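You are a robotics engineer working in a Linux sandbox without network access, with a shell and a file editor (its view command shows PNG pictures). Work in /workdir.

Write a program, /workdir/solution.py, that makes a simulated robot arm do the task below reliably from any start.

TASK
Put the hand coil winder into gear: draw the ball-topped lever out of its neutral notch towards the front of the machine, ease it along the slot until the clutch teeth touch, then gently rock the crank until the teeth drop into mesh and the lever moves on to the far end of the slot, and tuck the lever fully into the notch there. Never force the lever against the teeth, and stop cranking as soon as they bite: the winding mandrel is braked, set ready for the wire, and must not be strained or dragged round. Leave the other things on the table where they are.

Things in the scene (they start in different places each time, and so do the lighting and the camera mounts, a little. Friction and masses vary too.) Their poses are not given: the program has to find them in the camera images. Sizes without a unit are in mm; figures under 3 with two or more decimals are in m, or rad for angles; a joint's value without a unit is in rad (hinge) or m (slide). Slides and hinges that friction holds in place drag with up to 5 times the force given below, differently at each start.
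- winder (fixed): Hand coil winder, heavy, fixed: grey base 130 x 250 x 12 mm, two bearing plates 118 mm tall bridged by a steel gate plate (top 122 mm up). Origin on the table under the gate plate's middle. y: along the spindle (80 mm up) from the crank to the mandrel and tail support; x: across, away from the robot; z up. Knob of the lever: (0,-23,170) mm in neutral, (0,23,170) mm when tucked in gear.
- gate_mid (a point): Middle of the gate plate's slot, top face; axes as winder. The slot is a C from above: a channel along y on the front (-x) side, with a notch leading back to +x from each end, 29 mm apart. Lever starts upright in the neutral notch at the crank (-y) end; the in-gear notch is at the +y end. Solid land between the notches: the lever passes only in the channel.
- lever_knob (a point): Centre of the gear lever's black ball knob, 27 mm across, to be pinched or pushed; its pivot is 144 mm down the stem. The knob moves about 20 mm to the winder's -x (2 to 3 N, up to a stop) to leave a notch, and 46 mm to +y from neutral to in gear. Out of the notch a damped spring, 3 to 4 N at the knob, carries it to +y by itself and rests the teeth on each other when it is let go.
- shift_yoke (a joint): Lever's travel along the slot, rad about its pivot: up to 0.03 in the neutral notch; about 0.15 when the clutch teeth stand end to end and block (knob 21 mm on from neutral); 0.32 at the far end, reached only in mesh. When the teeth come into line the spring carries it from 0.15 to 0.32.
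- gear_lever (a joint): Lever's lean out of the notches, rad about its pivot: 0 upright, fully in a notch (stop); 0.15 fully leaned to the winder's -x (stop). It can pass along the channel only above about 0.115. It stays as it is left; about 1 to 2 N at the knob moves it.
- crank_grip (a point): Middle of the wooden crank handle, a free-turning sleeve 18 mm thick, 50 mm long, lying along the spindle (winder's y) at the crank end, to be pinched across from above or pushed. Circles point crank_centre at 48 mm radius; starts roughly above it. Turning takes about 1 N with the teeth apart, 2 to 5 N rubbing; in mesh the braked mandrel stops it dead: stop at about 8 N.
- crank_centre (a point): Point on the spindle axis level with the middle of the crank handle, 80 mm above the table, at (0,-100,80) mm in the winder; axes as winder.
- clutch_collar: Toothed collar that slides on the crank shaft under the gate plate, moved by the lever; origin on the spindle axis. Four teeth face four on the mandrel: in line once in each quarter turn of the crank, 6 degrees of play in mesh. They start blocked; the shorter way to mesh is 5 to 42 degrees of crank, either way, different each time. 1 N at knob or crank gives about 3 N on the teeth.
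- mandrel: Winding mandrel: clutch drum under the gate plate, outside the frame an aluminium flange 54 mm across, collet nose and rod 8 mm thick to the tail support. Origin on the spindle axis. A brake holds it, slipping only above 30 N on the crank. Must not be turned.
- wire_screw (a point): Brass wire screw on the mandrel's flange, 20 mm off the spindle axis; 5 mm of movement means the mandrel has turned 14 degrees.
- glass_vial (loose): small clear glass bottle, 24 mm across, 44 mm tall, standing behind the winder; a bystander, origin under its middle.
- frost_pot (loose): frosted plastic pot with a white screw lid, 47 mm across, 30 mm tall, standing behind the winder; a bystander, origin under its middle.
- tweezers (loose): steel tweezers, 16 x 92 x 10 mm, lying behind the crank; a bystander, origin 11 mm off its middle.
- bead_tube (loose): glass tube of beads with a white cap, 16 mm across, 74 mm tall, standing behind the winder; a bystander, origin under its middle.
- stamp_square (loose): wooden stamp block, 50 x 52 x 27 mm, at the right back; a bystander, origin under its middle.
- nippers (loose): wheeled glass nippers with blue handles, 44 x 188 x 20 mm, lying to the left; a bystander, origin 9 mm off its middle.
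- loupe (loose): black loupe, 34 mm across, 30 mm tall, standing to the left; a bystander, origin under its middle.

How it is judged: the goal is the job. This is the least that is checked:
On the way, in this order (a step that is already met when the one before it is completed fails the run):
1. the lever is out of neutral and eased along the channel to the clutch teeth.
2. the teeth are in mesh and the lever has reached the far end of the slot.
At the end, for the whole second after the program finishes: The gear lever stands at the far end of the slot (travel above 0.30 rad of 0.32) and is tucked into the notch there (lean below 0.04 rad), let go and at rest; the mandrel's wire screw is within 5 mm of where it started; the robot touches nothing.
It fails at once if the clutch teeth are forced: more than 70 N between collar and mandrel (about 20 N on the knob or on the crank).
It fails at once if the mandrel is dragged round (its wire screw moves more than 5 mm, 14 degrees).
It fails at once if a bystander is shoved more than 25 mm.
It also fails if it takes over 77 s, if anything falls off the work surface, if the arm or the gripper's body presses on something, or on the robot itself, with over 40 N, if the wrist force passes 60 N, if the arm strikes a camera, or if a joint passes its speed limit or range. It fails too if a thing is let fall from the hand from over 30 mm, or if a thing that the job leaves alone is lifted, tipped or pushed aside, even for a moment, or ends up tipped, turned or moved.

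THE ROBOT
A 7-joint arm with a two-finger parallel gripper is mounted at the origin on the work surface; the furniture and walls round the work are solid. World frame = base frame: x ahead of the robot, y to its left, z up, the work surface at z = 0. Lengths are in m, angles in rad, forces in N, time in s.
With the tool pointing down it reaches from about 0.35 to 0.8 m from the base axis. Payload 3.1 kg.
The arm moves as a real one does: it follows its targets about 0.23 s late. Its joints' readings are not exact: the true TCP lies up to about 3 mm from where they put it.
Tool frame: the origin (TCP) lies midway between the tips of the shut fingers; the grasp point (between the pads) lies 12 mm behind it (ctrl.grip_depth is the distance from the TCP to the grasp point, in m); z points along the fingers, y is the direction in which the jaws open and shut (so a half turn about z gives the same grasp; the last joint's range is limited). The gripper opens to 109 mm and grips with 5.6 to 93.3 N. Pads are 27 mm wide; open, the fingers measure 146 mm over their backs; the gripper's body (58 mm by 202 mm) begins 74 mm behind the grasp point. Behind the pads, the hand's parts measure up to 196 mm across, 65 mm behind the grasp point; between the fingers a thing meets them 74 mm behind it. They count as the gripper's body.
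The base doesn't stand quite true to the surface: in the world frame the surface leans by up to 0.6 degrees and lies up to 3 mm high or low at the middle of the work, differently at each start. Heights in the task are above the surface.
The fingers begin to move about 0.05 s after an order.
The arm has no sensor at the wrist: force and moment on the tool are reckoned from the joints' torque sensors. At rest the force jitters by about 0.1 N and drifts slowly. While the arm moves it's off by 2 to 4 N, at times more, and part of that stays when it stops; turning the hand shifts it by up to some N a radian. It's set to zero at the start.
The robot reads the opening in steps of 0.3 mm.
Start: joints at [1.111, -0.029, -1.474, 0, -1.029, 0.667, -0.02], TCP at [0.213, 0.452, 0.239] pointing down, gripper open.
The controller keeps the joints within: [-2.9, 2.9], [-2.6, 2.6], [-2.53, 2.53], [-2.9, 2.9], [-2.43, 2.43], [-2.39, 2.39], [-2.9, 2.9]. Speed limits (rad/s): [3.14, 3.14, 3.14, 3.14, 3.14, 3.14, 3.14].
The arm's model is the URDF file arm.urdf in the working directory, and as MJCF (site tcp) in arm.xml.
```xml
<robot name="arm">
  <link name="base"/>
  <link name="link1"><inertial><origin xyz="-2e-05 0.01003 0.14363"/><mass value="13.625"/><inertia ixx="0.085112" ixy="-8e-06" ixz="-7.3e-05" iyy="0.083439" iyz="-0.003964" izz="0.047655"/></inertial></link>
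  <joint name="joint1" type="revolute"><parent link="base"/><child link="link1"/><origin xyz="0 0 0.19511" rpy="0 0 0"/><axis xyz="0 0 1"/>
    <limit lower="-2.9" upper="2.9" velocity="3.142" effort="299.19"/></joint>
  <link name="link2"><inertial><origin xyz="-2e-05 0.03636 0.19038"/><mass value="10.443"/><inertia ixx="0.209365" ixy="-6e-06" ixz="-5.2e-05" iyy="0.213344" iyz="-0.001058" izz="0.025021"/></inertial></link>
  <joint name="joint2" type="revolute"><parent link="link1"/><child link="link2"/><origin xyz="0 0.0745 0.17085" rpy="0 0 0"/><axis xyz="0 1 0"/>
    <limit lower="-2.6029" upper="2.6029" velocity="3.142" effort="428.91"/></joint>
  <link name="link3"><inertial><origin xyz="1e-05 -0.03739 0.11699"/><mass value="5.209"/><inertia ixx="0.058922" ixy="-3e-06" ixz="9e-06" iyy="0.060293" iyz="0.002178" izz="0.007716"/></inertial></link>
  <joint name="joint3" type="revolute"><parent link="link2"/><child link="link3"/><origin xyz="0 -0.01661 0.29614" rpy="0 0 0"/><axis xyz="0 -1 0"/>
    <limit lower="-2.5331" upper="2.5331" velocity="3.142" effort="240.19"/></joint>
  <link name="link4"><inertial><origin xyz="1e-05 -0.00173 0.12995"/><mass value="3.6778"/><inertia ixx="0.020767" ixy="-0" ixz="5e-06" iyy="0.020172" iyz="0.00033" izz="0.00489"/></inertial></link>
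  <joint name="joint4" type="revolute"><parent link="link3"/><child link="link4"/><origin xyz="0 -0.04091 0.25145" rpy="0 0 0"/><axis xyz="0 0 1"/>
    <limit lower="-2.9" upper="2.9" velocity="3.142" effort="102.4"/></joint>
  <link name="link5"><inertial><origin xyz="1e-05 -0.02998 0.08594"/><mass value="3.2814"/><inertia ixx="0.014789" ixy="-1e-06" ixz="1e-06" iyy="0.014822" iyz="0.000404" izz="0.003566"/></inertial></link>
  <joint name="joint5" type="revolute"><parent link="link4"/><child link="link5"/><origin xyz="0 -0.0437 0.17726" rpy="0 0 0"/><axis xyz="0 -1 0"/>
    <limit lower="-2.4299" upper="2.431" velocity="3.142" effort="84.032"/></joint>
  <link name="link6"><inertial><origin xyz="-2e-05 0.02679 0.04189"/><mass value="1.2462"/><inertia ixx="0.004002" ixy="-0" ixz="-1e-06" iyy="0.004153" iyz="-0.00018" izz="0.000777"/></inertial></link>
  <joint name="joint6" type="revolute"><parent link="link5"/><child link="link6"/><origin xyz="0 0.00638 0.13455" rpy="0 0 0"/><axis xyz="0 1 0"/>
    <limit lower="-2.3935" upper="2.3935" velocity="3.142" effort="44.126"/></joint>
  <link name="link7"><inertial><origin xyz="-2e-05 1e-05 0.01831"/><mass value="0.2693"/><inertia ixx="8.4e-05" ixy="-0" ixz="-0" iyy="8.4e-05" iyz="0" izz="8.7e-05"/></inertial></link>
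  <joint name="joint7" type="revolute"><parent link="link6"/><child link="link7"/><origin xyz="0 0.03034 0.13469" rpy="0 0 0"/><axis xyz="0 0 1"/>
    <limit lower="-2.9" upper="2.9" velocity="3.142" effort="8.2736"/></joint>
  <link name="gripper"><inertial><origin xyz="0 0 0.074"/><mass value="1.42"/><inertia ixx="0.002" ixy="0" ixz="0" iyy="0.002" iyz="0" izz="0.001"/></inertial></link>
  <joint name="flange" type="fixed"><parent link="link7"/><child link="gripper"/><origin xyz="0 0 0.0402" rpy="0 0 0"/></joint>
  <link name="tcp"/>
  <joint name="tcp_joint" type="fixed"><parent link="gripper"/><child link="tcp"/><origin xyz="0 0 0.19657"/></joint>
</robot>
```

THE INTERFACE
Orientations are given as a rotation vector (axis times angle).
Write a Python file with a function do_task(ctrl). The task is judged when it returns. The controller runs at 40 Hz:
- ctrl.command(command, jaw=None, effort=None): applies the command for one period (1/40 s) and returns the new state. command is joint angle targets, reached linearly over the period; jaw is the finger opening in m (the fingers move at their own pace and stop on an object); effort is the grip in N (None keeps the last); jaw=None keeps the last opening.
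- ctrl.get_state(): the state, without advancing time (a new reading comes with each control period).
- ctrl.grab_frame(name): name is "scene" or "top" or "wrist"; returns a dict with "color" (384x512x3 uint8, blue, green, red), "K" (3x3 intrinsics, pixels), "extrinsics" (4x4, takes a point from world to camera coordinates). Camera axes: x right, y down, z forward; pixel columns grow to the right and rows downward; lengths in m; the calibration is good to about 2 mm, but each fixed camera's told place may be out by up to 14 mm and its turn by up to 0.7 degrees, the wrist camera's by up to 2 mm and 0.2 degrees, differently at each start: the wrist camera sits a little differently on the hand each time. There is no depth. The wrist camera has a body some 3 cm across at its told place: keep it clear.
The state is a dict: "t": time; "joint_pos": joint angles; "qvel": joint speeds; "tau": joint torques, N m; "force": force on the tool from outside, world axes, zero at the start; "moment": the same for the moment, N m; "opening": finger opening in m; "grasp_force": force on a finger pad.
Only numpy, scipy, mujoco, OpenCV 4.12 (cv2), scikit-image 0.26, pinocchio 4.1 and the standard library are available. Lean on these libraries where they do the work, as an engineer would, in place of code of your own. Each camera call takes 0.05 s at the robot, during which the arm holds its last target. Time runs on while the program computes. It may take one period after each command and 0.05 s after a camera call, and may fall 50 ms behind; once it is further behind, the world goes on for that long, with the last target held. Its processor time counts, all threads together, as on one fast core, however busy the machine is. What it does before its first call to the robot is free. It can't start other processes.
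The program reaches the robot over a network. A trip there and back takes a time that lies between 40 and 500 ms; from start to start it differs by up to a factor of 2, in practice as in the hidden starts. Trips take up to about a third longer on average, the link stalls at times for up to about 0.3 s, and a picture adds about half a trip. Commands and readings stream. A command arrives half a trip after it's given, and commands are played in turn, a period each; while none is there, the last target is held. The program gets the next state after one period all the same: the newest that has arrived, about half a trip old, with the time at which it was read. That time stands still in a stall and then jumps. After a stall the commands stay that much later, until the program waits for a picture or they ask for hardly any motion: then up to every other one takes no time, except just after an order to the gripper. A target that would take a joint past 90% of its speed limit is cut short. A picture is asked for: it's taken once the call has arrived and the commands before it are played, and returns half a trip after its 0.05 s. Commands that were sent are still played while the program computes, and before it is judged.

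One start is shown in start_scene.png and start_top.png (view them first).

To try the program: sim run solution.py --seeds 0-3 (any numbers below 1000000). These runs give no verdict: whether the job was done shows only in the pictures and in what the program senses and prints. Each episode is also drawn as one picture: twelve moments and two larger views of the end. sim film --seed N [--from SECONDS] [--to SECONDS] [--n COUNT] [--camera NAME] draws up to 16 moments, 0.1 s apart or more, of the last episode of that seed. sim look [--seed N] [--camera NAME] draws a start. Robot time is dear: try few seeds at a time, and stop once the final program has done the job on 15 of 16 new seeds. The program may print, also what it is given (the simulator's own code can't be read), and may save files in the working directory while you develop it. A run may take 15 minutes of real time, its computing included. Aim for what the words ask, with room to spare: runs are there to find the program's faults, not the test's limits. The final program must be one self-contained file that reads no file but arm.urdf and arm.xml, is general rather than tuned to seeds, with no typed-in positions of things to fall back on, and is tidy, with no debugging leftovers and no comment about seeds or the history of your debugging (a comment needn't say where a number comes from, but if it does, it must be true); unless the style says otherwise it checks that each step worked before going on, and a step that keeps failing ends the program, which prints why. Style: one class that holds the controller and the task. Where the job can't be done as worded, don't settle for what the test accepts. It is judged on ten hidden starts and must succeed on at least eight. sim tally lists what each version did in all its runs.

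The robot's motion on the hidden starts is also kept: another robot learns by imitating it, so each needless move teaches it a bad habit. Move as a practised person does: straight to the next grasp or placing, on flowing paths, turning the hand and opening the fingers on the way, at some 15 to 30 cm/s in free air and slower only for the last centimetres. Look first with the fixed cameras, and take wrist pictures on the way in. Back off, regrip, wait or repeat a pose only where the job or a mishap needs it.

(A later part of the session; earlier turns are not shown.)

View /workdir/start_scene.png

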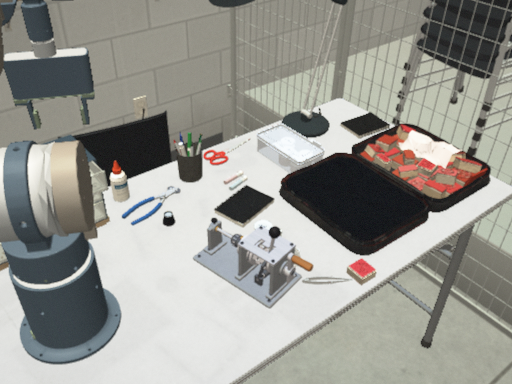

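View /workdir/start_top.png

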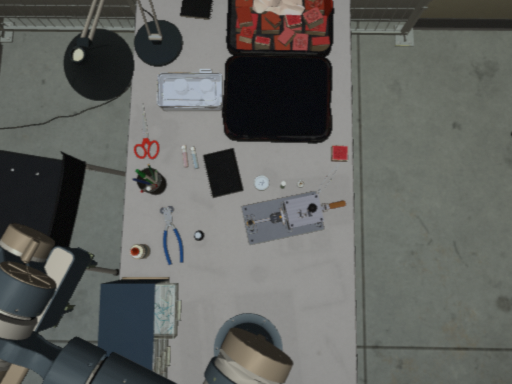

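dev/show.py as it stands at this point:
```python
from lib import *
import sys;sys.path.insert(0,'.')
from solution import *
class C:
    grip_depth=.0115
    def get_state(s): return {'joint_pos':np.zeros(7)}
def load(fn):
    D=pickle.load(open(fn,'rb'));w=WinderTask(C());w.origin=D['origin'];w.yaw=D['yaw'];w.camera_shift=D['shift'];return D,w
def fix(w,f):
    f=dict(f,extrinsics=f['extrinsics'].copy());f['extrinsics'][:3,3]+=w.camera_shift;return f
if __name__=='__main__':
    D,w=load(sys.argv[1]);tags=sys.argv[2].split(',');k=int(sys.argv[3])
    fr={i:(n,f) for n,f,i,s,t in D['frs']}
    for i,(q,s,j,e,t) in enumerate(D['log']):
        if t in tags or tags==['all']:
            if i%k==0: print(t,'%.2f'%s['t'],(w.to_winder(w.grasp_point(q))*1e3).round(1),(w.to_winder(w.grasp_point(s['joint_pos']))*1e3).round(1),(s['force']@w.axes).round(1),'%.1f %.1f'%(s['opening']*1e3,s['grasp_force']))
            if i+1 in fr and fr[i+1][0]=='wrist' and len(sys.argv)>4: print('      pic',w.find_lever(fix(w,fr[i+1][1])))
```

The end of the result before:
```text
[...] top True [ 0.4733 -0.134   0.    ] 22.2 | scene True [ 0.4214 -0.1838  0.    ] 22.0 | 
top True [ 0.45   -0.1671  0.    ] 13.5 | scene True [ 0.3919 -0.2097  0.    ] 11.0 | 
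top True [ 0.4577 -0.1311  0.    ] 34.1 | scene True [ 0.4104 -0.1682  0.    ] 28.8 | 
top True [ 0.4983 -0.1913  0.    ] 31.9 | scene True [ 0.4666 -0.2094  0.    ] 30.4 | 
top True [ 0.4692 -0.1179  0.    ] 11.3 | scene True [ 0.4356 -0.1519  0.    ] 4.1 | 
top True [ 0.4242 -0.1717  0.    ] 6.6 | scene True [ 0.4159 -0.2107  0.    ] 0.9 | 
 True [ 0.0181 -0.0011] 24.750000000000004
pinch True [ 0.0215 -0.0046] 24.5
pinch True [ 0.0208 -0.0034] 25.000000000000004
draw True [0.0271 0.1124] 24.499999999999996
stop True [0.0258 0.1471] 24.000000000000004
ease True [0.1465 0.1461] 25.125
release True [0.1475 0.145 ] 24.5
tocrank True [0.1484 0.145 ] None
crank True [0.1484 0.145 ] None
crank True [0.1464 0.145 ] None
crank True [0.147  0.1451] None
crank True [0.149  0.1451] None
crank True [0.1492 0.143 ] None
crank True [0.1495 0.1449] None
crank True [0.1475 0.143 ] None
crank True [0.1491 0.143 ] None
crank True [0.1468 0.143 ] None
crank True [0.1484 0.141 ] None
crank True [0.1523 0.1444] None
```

```bash
cd /workdir; cat solution.py dev/rec.py dev/x3.py > dev/p3.py; sim run dev/p3.py --seeds 0-2
```

```text
seed 0: ran (16.88 s)
  peaks (forces smoothed over 0.04 s; joint_speed as a share of its limit): {'wrist_N': 9.28, 'joint_speed': 0.31}
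  printed:
     0.00- 3.36 fly_in [] None lever [0 0] crank 0.0 screw 0.0
     3.36- 3.49 inspect [] None lever [ 0.019 -0.001] crank 4.0 screw 0.0
     3.49- 4.92 pinch_knob [] True lever [ 0.019 -0.001] crank 4.0 screw 0.0
     4.92- 6.27 lean_lever [0.143] True lever [ 0.019 -0.001] crank 4.0 screw 0.0
     7.12- 7.40 release_knob [] None lever [0.147 0.143] crank 4.0 screw 24.4
     7.40- 9.10 take_handle [] True lever [0.147 0.143] crank 4.0 screw 24.4
     9.10-10.60 turn_crank [-0.36  8.  ] True lever [0.147 0.143] crank -18.8 screw 24.4
     9.10-10.77 rock_crank [] None lever [0.301 0.139] crank -18.8 screw 24.4
     7.40-11.78 crank_into_mesh [] None lever [0.323 0.143] crank -18.8 screw 24.4
    11.78-12.98 pinch_knob [] True lever [0.323 0.143] crank -18.8 screw 24.4
    12.98-14.26 lean_lever [-0.004] True lever [0.323 0.143] crank -18.8 screw 24.4
    14.26-14.55 release_knob [] None lever [0.323 0.004] crank -18.8 screw 24.4
    In gear: travel 0.323 rad, lean 0.004 rad.
    [0.0028 0.0021 0.0006]
    dev/x3_61.pkl
seed 1: ran (16.58 s)
  peaks (forces smoothed over 0.04 s; joint_speed as a share of its limit): {'wrist_N': 10.54, 'joint_speed': 0.42}
  printed:
     0.00- 3.16 fly_in [] None lever [0 0] crank 0.0 screw 0.0
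     3.16- 3.27 inspect [] None lever [ 0.018 -0.003] crank -6.4 screw 0.0
     3.27- 4.70 pinch_knob [] True lever [ 0.018 -0.003] crank -6.4 screw 0.0
     4.70- 5.80 lean_lever [0.143] True lever [ 0.018 -0.003] crank -6.4 screw 0.0
     6.62- 6.89 release_knob [] None lever [0.146 0.145] crank -6.4 screw 3.0
     6.89- 8.57 take_handle [] True lever [0.146 0.145] crank -6.4 screw 3.0
     8.57-10.59 turn_crank [-0.733  8.   ] True lever [0.146 0.145] crank -40.1 screw 3.0
     8.57-10.71 rock_crank [] None lever [0.247 0.144] crank -40.1 screw 3.0
     6.89-11.75 crank_into_mesh [] None lever [0.323 0.144] crank -40.1 screw 3.0
    11.75-12.95 pinch_knob [] True lever [0.323 0.144] crank -40.1 screw 3.0
    12.95-14.03 lean_lever [-0.004] True lever [0.323 0.144] crank -40.1 screw 3.0
    14.03-14.29 release_knob [] None lever [0.321 0.003] crank -40.1 screw 3.0
    In gear: travel 0.321 rad, lean 0.003 rad.
    [0.0008 0.0018 0.0005]
    dev/x3_371.pkl
seed 2: ran (16.34 s)
  peaks (forces smoothed over 0.04 s; joint_speed as a share of its limit): {'wrist_N': 9.52, 'joint_speed': 0.33}
  printed:
     0.00- 3.31 fly_in [] None lever [0 0] crank 0.0 screw 0.0
     3.31- 3.42 inspect [] None lever [0.018 0.001] crank 1.2 screw 0.0
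     3.42- 4.83 pinch_knob [] True lever [0.018 0.001] crank 1.2 screw 0.0
     4.83- 5.83 lean_lever [0.143] True lever [0.018 0.001] crank 1.2 screw 0.0
     6.65- 6.92 release_knob [] None lever [0.148 0.151] crank 1.2 screw 12.5
     6.92- 8.57 take_handle [] True lever [0.148 0.151] crank 1.2 screw 12.5
     8.57-10.47 turn_crank [-0.567  8.   ] True lever [0.148 0.151] crank -30.8 screw 12.5
     8.57-10.59 rock_crank [] None lever [0.28  0.149] crank -30.8 screw 12.5
     6.92-11.61 crank_into_mesh [] None lever [0.33  0.151] crank -30.8 screw 12.5
    11.61-12.78 pinch_knob [] True lever [0.33  0.151] crank -30.8 screw 12.5
    12.78-13.78 lean_lever [-0.004] True lever [0.33  0.151] crank -30.8 screw 12.5
    13.78-14.05 release_knob [] None lever [0.323 0.003] crank -30.8 screw 12.5
    In gear: travel 0.323 rad, lean 0.003 rad.
    [0.0025 0.0019 0.0005]
    dev/x3_85.pkl
seed 0 drawn, picture: /workdir/pics/film_7_0.png
seed 1 drawn, picture: /workdir/pics/film_7_1.png
seed 2 drawn, picture: /workdir/pics/film_7_2.png
3 run
```

```bash
cd /workdir; python dev/show.py dev/x3_61.pkl pinch_knob,lean_lever,,release_knob,take_handle,turn_crank,rock_crank,crank_into_mesh 4; python dev/show.py dev/x3_371.pkl turn_crank,crank_into_mesh 4;python dev/show.py dev/x3_85.pkl turn_crank,crank_into_mesh 4
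```

View /workdir/pics/film_7_1.png

```text
pinch_knob 3.59 [  6.  -20.4 263.8] [  6.3 -17.1 282.9] [-4.6  1.2 -1.7] 109.3 0.0
pinch_knob 3.69 [  4.  -20.4 246. ] [  7.1 -18.5 278.9] [-5.1  0.8 -0.7] 96.8 0.0
pinch_knob 3.79 [  2.4 -20.3 228.1] [  8.9 -20.4 273.1] [-3.8 -0.4  1.8] 77.5 0.0
pinch_knob 3.89 [  1.3 -20.3 210.8] [  6.  -19.8 257.6] [-4.2  0.4  0.4] 57.6 0.0
pinch_knob 3.99 [  0.6 -20.3 196.4] [  3.5 -19.5 240.2] [-5.3  1.4  1.2] 51.1 0.0
pinch_knob 4.09 [  0.3 -20.3 185.1] [  2.  -19.5 223.6] [-4.4  1.6 -0.2] 50.2 0.0
pinch_knob 4.18 [  0.2 -20.3 176.9] [  1.2 -19.5 209.6] [-4.4  1.1 -0.4] 49.9 0.0
pinch_knob 4.29 [  0.2 -20.3 171.8] [  0.5 -19.7 194.8] [-3.8  0.4 -0.8] 49.9 0.0
pinch_knob 4.39 [  0.2 -20.3 170.4] [  0.2 -19.8 184.2] [-5.4  0.4 -1.6] 49.9 0.0
pinch_knob 4.49 [  0.2 -20.3 170.4] [  0.1 -20.  176.9] [-4.   0.3 -0.1] 49.9 0.0
pinch_knob 4.59 [  0.2 -20.3 170.4] [  0.1 -20.1 172.9] [-4.5  0.2 -0. ] 49.9 0.0
pinch_knob 4.69 [  0.2 -20.3 170.4] [  0.5 -20.4 171.7] [-5.   0.4  0.4] 49.9 0.0
pinch_knob 4.79 [  0.2 -20.3 170.4] [  0.7 -20.5 171.4] [-5.1  0.3  0.4] 46.6 0.0
pinch_knob 4.89 [  0.2 -20.3 170.4] [  0.6 -20.4 171.1] [-5.   0.5  0.2] 29.7 0.0
lean_lever 4.99 [ -1.7 -20.3 170.2] [  0.7 -20.4 171. ] [-4.6  0.9  1.3] 26.4 6.0
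lean_lever 5.09 [ -4.7 -20.2 170. ] [  0.7 -20.4 170.9] [-4.6  1.   2.3] 26.4 6.0
lean_lever 5.19 [ -7.7 -20.2 169.8] [  0.6 -20.6 170.8] [-4.1  2.1  8.9] 26.4 6.0
lean_lever 5.29 [-10.7 -20.2 169.6] [  0.3 -20.9 170.8] [-0.4  3.4  6.8] 26.4 6.0
lean_lever 5.39 [-13.7 -20.2 169.4] [ -1.6 -21.  170.8] [0.6 4.1 6.1] 26.4 6.0
lean_lever 5.49 [-16.7 -20.1 169.2] [ -4.2 -21.1 170.7] [1.  2.8 6. ] 26.4 6.0
lean_lever 5.59 [-19.7 -20.1 169. ] [ -7.2 -21.2 170.5] [0.5 2.7 5.5] 26.4 6.0
lean_lever 5.68 [-21.  -20.1 168.9] [-10.  -21.2 170.3] [0.8 2.2 4.9] 26.4 6.0
lean_lever 5.79 [-21.6 -20.1 168.9] [-13.4 -21.1 170.1] [1.3 2.9 4.2] 26.4 6.0
lean_lever 5.89 [-22.2 -20.1 168.9] [-15.8 -21.  169.9] [1.3 3.1 4.2] 26.4 6.0
lean_lever 5.99 [-22.8 -20.1 168.9] [-17.1 -21.  169.9] [1.3 3.3 4.5] 26.4 6.0
lean_lever 6.09 [-23.4 -20.1 168.9] [-17.9 -21.  169.8] [1.3 3.5 4. ] 26.4 6.0
lean_lever 6.19 [-24.  -20.1 168.9] [-18.6 -21.  169.7] [1.5 3.3 3.6] 26.4 6.0
 6.29 [-24.4 -19.7 168.9] [-19.2 -20.9 169.8] [1.5 3.3 3.6] 26.4 6.0
 6.39 [-23.7 -16.8 169.2] [-19.9 -20.9 169.7] [1.7 3.3 3.7] 26.4 6.0
 6.49 [-23.1 -13.9 169.4] [-20.5 -20.8 169.7] [1.4 3.2 4. ] 26.4 6.0
 6.59 [-22.4 -11.  169.6] [-20.8 -20.  169.8] [1.  2.6 3.7] 26.4 6.0
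 6.69 [-21.7  -8.1 169.9] [-20.8 -17.4 170. ] [0.7 3.  4.4] 26.4 6.0
 6.79 [-21.   -5.2 170.1] [-20.7 -14.4 170.3] [-1.9  2.5  5.3] 26.4 6.0
 6.89 [-20.5  -2.9 170.3] [-20.6 -11.3 170.5] [-2.8  3.   6.3] 26.4 6.0
 6.99 [-20.5  -2.9 170.3] [-20.6  -8.1 170.6] [-4.1  2.6  6.5] 26.4 6.0
 7.09 [-20.5  -2.9 170.3] [-20.5  -5.1 170.8] [-5.   3.2  6.3] 26.4 6.0
release_knob 7.19 [-20.5  -2.9 170.3] [-20.5  -3.6 170.8] [-4.7  3.6  7. ] 26.4 6.0
take_handle 7.42 [-20.5  -3.2 170.3] [-21.1  -3.1 169.7] [-4.4 -0.2 -0.9] 48.7 0.0
take_handle 7.53 [-20.5  -8.5 170.3] [-21.1  -2.9 169.5] [-4.1  0.2 -1. ] 49.9 0.0
take_handle 7.62 [-20.2 -19.7 170.3] [-20.9  -2.9 169.8] [-3.6  0.3 -1.1] 49.9 0.0
take_handle 7.72 [-19.2 -36.6 170.2] [-20.6  -4.4 170.3] [-3.8  2.4 -1.8] 49.9 0.0
take_handle 7.83 [-17.1 -54.4 169.7] [-19.6 -12.3 171.1] [-4.   2.1 -0.6] 49.9 0.0
take_handle 7.92 [-13.2 -71.9 168.2] [-19.2 -25.4 170.8] [-3.7  1.7 -1.4] 49.9 0.0
take_handle 8.03 [ -6.7 -86.8 163.1] [-18.1 -42.  170. ] [-4.5  1.8 -0.3] 49.9 0.0
take_handle 8.12 [ -0.4 -93.5 152.6] [-15.6 -59.4 168.7] [-4.8  1.9  0.2] 49.9 0.0
take_handle 8.22 [  2.3 -94.8 141.9] [-10.8 -76.2 165.8] [-5.9  0.5  1.5] 49.9 0.0
take_handle 8.32 [  3.2 -95.  133.9] [ -5.  -88.2 158.3] [-4.9 -1.5  2.3] 49.9 0.0
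take_handle 8.43 [  3.3 -95.  129.1] [ -2.4 -92.3 147.5] [-5.2 -0.   0.5] 49.9 0.0
take_handle 8.53 [  3.3 -95.  127.9] [ -0.1 -93.8 138.9] [-4.   0.6 -0.7] 49.9 0.0
take_handle 8.62 [  3.3 -95.  127.9] [  2.  -95.5 133.9] [-4.5 -0.2 -0.6] 49.9 0.0
take_handle 8.72 [  3.3 -95.  127.9] [  2.3 -95.2 130.4] [-4.7  0.5 -0.2] 49.9 0.0
take_handle 8.82 [  3.3 -95.  127.9] [  2.9 -95.4 129.3] [-4.5  0.8 -0.2] 49.9 0.0
take_handle 8.93 [  3.3 -95.  127.9] [  3.4 -95.6 129.1] [-4.6  0.7  0.3] 46.6 0.0
take_handle 9.03 [  3.3 -95.  127.9] [  3.5 -95.3 128.7] [-5.1  0.3  0.1] 29.7 0.0
turn_crank 9.12 [  3.  -95.  127.9] [  3.7 -95.2 128.4] [-5.   0.3  1.1] 17.8 6.0
turn_crank 9.22 [  1.4 -95.  128. ] [  3.7 -95.2 128.4] [-5.2  0.3  0.5] 18.1 0.0
turn_crank 9.32 [ -0.2 -95.  128. ] [  3.2 -95.  127.9] [-5.1  0.6  0.7] 18.7 0.3
turn_crank 9.43 [ -1.8 -95.  128. ] [  3.2 -94.9 127.1] [-3.8 -0.6  0. ] 18.7 0.5
turn_crank 9.53 [ -3.4 -95.  127.9] [  2.8 -95.  127.3] [-1.6 -0.2 -0.5] 18.7 1.2
turn_crank 9.62 [ -5.  -95.  127.8] [  0.8 -95.  127.9] [-2.1 -0.3 -0.1] 18.7 1.2
turn_crank 9.72 [ -6.6 -95.  127.6] [ -0.9 -95.  128.1] [-2.  -1.2 -0.3] 18.7 1.2
turn_crank 9.82 [ -8.2 -95.  127.4] [ -2.5 -95.  128. ] [-1.6 -1.3  0.2] 18.7 1.2
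turn_crank 9.93 [ -9.8 -95.  127.1] [ -4.2 -95.  127.8] [-1.6 -1.4  1.1] 18.7 1.2
turn_crank 10.03 [-11.3 -95.  126.7] [ -5.9 -95.  127.7] [-2.5 -1.5  0.2] 18.7 1.1
turn_crank 10.12 [-12.9 -95.  126.3] [ -7.5 -94.9 127.5] [-1.5 -0.3  0.8] 18.7 1.1
turn_crank 10.22 [-14.4 -95.  125.9] [ -9.1 -95.  127.2] [-1.6 -1.1  0.3] 18.7 1.1
turn_crank 10.32 [-15.9 -95.  125.4] [-10.7 -94.9 126.9] [-1.3 -1.2  0.7] 18.7 1.1
turn_crank 10.43 [-17.2 -95.  124.9] [-12.3 -95.  126.5] [-1.3 -0.9  0.6] 18.7 1.1
turn_crank 10.53 [-17.7 -95.  124.9] [-13.8 -94.9 126.1] [-1.7 -0.4  0.2] 18.7 1.1
crank_into_mesh 10.79 [-18.1 -95.  124.9] [-17.9 -94.6 124.8] [-2.8  0.2  0.7] 18.7 0.4
crank_into_mesh 10.89 [-18.1 -95.  125.3] [-18.5 -94.7 124.8] [-3.6  0.3  1.1] 20.2 0.0
crank_into_mesh 10.99 [-18.1 -95.  130.5] [-18.6 -94.7 124.8] [-3.3  0.7  0.3] 35.9 0.0
crank_into_mesh 11.09 [-18.1 -94.9 141.8] [-18.6 -94.8 124.9] [-3.5  0.5  0.2] 48.1 0.0
crank_into_mesh 11.19 [-18.1 -94.  158.6] [-19.2 -94.2 126.2] [-4.1  0.5 -1.8] 49.9 0.0
crank_into_mesh 11.29 [-18.4 -87.1 174.8] [-19.6 -93.9 133.5] [-6.1  0.3 -2.8] 49.9 0.0
crank_into_mesh 11.39 [-19.  -71.  179.9] [-18.8 -94.6 147.4] [-4.4  0.8 -1.7] 49.9 0.0
crank_into_mesh 11.49 [-19.4 -56.8 180.5] [-18.1 -93.  163.9] [-4.9 -1.  -1.3] 49.9 0.0
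crank_into_mesh 11.59 [-19.8 -45.7 180.6] [-17.2 -82.9 175.9] [-4.   0.1  0.9] 49.9 0.0
pinch_knob 11.83 [-20.  -37.2 179.7] [-19.8 -49.6 180.5] [-3.9  1.  -1.4] 49.9 0.0
pinch_knob 11.93 [-20.2 -22.7 177. ] [-19.7 -44.6 180.8] [-2.7  0.3 -0.7] 49.9 0.0
pinch_knob 12.03 [-20.4  -7.4 174.1] [-19.8 -41.6 179.9] [-3.3 -2.1 -1.2] 49.9 0.0
pinch_knob 12.13 [-20.5   4.9 171.8] [-20.6 -32.  177.6] [-4.1 -1.  -0.6] 49.9 0.0
pinch_knob 12.23 [-20.5  14.1 170.1] [-20.8 -18.  175.6] [-4.6  0.2 -0. ] 49.9 0.0
pinch_knob 12.33 [-20.5  20.3 169. ] [-20.2  -4.4 173.9] [-4.7  1.3  0.7] 49.9 0.0
pinch_knob 12.43 [-20.5  23.1 168.4] [-20.    6.7 172.1] [-4.3  0.6 -0.9] 49.9 0.0
pinch_knob 12.53 [-20.5  23.2 168.4] [-20.2  14.8 170.5] [-3.4  0.9 -0.6] 49.9 0.0
pinch_knob 12.63 [-20.5  23.2 168.4] [-20.3  19.9 169.3] [-4.1  0.9 -0.4] 49.9 0.0
pinch_knob 12.73 [-20.5  23.2 168.4] [-20.3  21.8 168.8] [-3.9  0.5 -0.4] 49.9 0.0
pinch_knob 12.83 [-20.5  23.2 168.4] [-20.4  22.4 168.6] [-3.2  0.4 -0.2] 49.3 0.0
pinch_knob 12.93 [-20.5  23.2 168.4] [-20.5  22.6 168.4] [-3.4  0.3 -0.2] 34.5 0.0
lean_lever 13.03 [-19.4  23.2 168.5] [-20.4  22.7 168.4] [-3.1 -0.3 -0.6] 26.4 6.0
lean_lever 13.13 [-16.4  23.2 168.7] [-20.4  22.8 168.4] [-3.2 -0.6 -0.7] 26.4 6.0
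lean_lever 13.23 [-13.4  23.3 168.9] [-20.4  22.9 168.4] [-3.9 -1.9 -1. ] 26.4 6.0
lean_lever 13.33 [-10.4  23.3 169.1] [-20.   23.1 168.4] [-8.6 -4.3 -0.6] 26.4 6.0
lean_lever 13.43 [ -7.4  23.3 169.3] [-18.   23.2 168.7] [-10.7  -3.2   2.5] 26.4 6.0
lean_lever 13.53 [ -4.4  23.4 169.5] [-15.4  23.3 169.1] [-11.6  -2.1   5.2] 26.4 6.0
lean_lever 13.63 [ -1.4  23.4 169.7] [-12.4  23.4 169.6] [-11.1  -3.5   4.8] 26.4 6.0
lean_lever 13.73 [  0.6  23.4 169.9] [ -9.5  23.6 169.7] [-10.3  -2.7   4.9] 26.4 6.0
lean_lever 13.83 [  1.   23.4 169.9] [ -6.5  23.7 169.8] [-10.6  -2.2   5.3] 26.4 6.0
lean_lever 13.93 [  1.6  23.4 169.9] [ -3.8  23.8 169.9] [-10.8  -1.4   5.6] 26.4 6.0
lean_lever 14.03 [  2.2  23.4 169.9] [ -2.5  23.8 169.9] [-11.   -0.6   5.8] 26.4 6.0
lean_lever 14.13 [  2.8  23.4 169.9] [ -1.7  23.9 170. ] [-11.2  -0.7   6. ] 26.4 6.0
lean_lever 14.23 [  3.4  23.4 169.9] [ -1.   23.8 170.1] [-11.5  -0.7   6.6] 26.4 6.0
release_knob 14.33 [  3.6  23.4 169.9] [ -0.3  23.9 170. ] [-11.3  -0.8   6.1] 26.4 6.0
 14.57 [  3.6  23.4 170.3] [  3.1  23.9 169.6] [-5.6  0.1 -0.3] 48.7 0.0
 14.68 [  3.6  23.4 175.5] [  3.4  23.7 169.7] [-5.5  0.3 -0.8] 49.9 0.0
 14.78 [  3.6  23.4 186.8] [  3.5  23.6 169.9] [-5.6  0.5 -1. ] 49.9 0.0
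 14.88 [  3.6  23.4 201.5] [  3.9  23.5 171.7] [-4.4 -0.4 -1.8] 49.9 0.0
 14.97 [  3.6  23.4 213.4] [  2.9  24.  178.5] [-5.   0.9 -2.8] 49.9 0.0
 15.07 [  3.6  23.4 222.1] [  3.9  23.4 191.6] [-5.1 -0.3 -0.3] 49.9 0.0
 15.18 [  3.6  23.4 227.8] [  5.   22.8 205.4] [-5.1 -0.1 -0.2] 49.9 0.0
 15.28 [  3.6  23.4 229.9] [  4.8  22.9 215.8] [-4.3 -0.  -0.6] 49.9 0.0
 15.38 [  3.6  23.4 229.9] [  4.3  23.2 222.9] [-4.6 -0.6 -1.4] 49.9 0.0
 15.47 [  3.6  23.4 229.9] [  4.1  23.3 227.1] [-5.3  0.  -1.2] 49.9 0.0
turn_crank 8.67 [ -6.9 -95.  127.5] [ -5.3 -95.3 128.2] [4.8 3.4 2.6] 18.1 0.7
turn_crank 8.77 [ -8.5 -95.  127.3] [ -5.5 -95.1 127.8] [5.  3.1 1.3] 18.7 0.0
turn_crank 8.87 [-10. -95. 127.] [ -5.5 -94.8 127.2] [4.9 3.4 2. ] 18.7 0.0
turn_crank 8.97 [-11.6 -95.  126.6] [ -6.  -94.6 126.4] [7.7 3.8 1.1] 18.7 1.4
turn_crank 9.07 [-13.2 -95.  126.2] [ -7.8 -94.6 126.4] [7.9 3.8 0.8] 18.7 1.3
turn_crank 9.17 [-14.7 -95.  125.8] [ -9.7 -94.6 126.5] [7.6 3.3 1. ] 18.7 1.3
turn_crank 9.27 [-16.2 -95.  125.2] [-11.5 -94.6 126.3] [8.2 4.2 0.6] 18.7 1.3
turn_crank 9.37 [-17.7 -95.  124.7] [-13.2 -94.6 126. ] [8.2 4.5 1.1] 18.7 1.3
turn_crank 9.47 [-19.2 -95.  124.1] [-14.9 -94.6 125.5] [8.4 4.1 0.5] 18.7 1.4
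turn_crank 9.57 [-20.6 -95.  123.4] [-16.6 -94.7 124.9] [8.5 4.5 1. ] 18.7 1.4
turn_crank 9.67 [-22.1 -95.  122.7] [-18.2 -94.7 124.4] [8.8 4.7 1.3] 18.7 1.4
turn_crank 9.77 [-23.5 -95.  121.9] [-19.7 -94.7 123.7] [8.4 5.5 1.8] 18.7 1.4
turn_crank 9.87 [-24.9 -95.  121.1] [-21.2 -94.7 123.1] [7.7 5.6 1. ] 18.7 1.4
turn_crank 9.97 [-26.2 -95.  120.3] [-22.7 -94.6 122.3] [7.4 5.7 0.2] 18.7 1.4
turn_crank 10.07 [-27.5 -95.  119.4] [-24.1 -94.7 121.5] [7.8 5.7 0.6] 18.7 1.4
turn_crank 10.17 [-28.8 -95.  118.4] [-25.5 -94.6 120.7] [8.1 5.4 1.2] 18.7 1.4
turn_crank 10.27 [-30.1 -95.  117.4] [-26.8 -94.6 119.8] [8.  5.1 0.5] 18.7 1.3
turn_crank 10.37 [-31.3 -95.  116.4] [-28.2 -94.7 118.9] [8.1 5.2 0.8] 18.7 1.3
turn_crank 10.47 [-32.2 -95.  115.7] [-29.4 -94.6 118. ] [8.7 5.5 1.1] 18.7 1.3
turn_crank 10.57 [-32.8 -95.  115.7] [-30.9 -95.4 117. ] [6.1 3.2 0.1] 18.7 0.5
crank_into_mesh 10.78 [-32.9 -95.  115.7] [-33.1 -95.7 116. ] [7.1 2.3 0.2] 18.7 0.5
crank_into_mesh 10.88 [-32.9 -95.  117.9] [-33.5 -95.7 115.9] [6.5 1.9 0.4] 28.5 0.0
crank_into_mesh 10.98 [-32.9 -95.  126.2] [-33.5 -95.5 115.8] [6.7 2.3 0.2] 45.4 0.0
crank_into_mesh 11.08 [-32.9 -94.8 140.4] [-33.4 -95.5 116.4] [ 6.7  1.9 -0.5] 49.3 0.0
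crank_into_mesh 11.18 [-32.6 -93.6 158.4] [-33.8 -93.8 121.1] [ 5.6  2.7 -1.4] 49.9 0.0
crank_into_mesh 11.28 [-30.9 -86.5 174.4] [-33.5 -94.4 132.9] [ 4.1  1.6 -2. ] 49.9 0.0
crank_into_mesh 11.38 [-27.3 -70.7 179.7] [-33.2 -95.  149.5] [ 6.3  2.1 -0. ] 49.9 0.0
crank_into_mesh 11.48 [-24.  -56.8 180.4] [-31.9 -91.6 165.9] [4.7 0.1 0.5] 49.9 0.0
crank_into_mesh 11.58 [-21.5 -45.9 180.5] [-28.5 -80.7 177. ] [6.1 1.4 0.3] 49.9 0.0
turn_crank 8.67 [ -0.5 -95.  128. ] [  1.3 -95.2 128.6] [-0.4 -0.1  1.7] 18.1 0.9
turn_crank 8.77 [ -2.1 -95.  128. ] [  1.  -95.  128.1] [-0.1 -0.3 -0.2] 18.7 0.0
turn_crank 8.87 [ -3.7 -95.  127.9] [  0.8 -94.8 127.3] [ 1.3 -0.7  0.6] 18.7 0.3
turn_crank 8.97 [ -5.3 -95.  127.7] [  0.6 -94.8 127.2] [ 3.9  0.1 -0.5] 18.7 1.3
turn_crank 9.07 [ -6.9 -95.  127.5] [ -1.2 -94.8 127.7] [ 3.4  0.4 -0. ] 18.7 1.3
turn_crank 9.17 [ -8.5 -95.  127.3] [ -3.2 -94.8 127.9] [ 3.5 -0.5 -0.1] 18.7 1.3
turn_crank 9.27 [-10.1 -95.  127. ] [ -5.1 -94.8 127.7] [ 3.7 -0.4 -0.6] 18.7 1.3
turn_crank 9.37 [-11.6 -95.  126.6] [ -6.9 -94.8 127.5] [3.4 0.1 0. ] 18.7 1.3
turn_crank 9.47 [-13.2 -95.  126.2] [ -8.6 -94.8 127.2] [ 3.2 -0.4  0.3] 18.7 1.3
turn_crank 9.57 [-14.7 -95.  125.8] [-10.4 -94.9 126.9] [ 2.3 -0.5  0.6] 18.7 1.3
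turn_crank 9.67 [-16.2 -95.  125.3] [-12.1 -94.9 126.5] [3.1 0.2 1.1] 18.7 1.3
turn_crank 9.77 [-17.7 -95.  124.7] [-13.7 -94.9 126.1] [3.  0.5 1. ] 18.7 1.3
turn_crank 9.87 [-19.2 -95.  124.1] [-15.3 -94.9 125.6] [3.  0.8 0.5] 18.7 1.3
turn_crank 9.97 [-20.6 -95.  123.4] [-16.8 -94.9 125. ] [ 2.8  0.3 -0.1] 18.7 1.3
turn_crank 10.07 [-22.1 -95.  122.7] [-18.3 -94.9 124.5] [ 3.1  0.7 -0. ] 18.7 1.3
turn_crank 10.17 [-23.5 -95.  122. ] [-19.8 -94.9 123.8] [ 3.4  0.5 -0.5] 18.7 1.3
turn_crank 10.27 [-24.9 -95.  121.2] [-21.2 -94.9 123.2] [ 3.4  0.4 -0.8] 18.7 1.3
turn_crank 10.37 [-26.  -95.  120.5] [-22.7 -94.9 122.4] [ 3.3  0.4 -0.6] 18.7 1.2
turn_crank 10.47 [-26.4 -95.  120.5] [-25.  -94.9 121.4] [ 1.  -0.2 -0.8] 18.7 0.4
crank_into_mesh 10.69 [-26.4 -95.  120.5] [-26.7 -94.9 120.5] [ 1.8  0.4 -0.4] 19.0 0.0
crank_into_mesh 10.79 [-26.4 -95.  124.2] [-26.9 -95.2 120.5] [ 1.1 -0.4 -0.6] 33.0 0.0
crank_into_mesh 10.89 [-26.4 -95.  134. ] [-26.9 -95.3 120.6] [ 1.2 -0.8 -0.8] 47.2 0.0
crank_into_mesh 10.99 [-26.4 -94.6 149.7] [-27.5 -94.6 121.6] [ 1.3 -1.5 -1.9] 49.6 0.0
crank_into_mesh 11.09 [-26.1 -91.6 167.4] [-28.1 -94.  128.2] [ 0.7 -0.1 -1.8] 49.9 0.0
crank_into_mesh 11.19 [-24.8 -78.6 178.4] [-27.1 -94.6 141.6] [-0.2 -0.2 -1.2] 49.9 0.0
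crank_into_mesh 11.29 [-23.3 -63.1 180.2] [-26.4 -94.2 158.5] [ 0.4 -0.7  0.6] 49.9 0.0
crank_into_mesh 11.39 [-22.1 -50.6 180.4] [-24.4 -86.6 172.4] [-0.8 -1.5  0.8] 49.9 0.0
crank_into_mesh 11.49 [-21.3 -42.3 180.4] [-22.5 -72.7 179.3] [ 0.8 -1.9  0.1] 49.9 0.0
```

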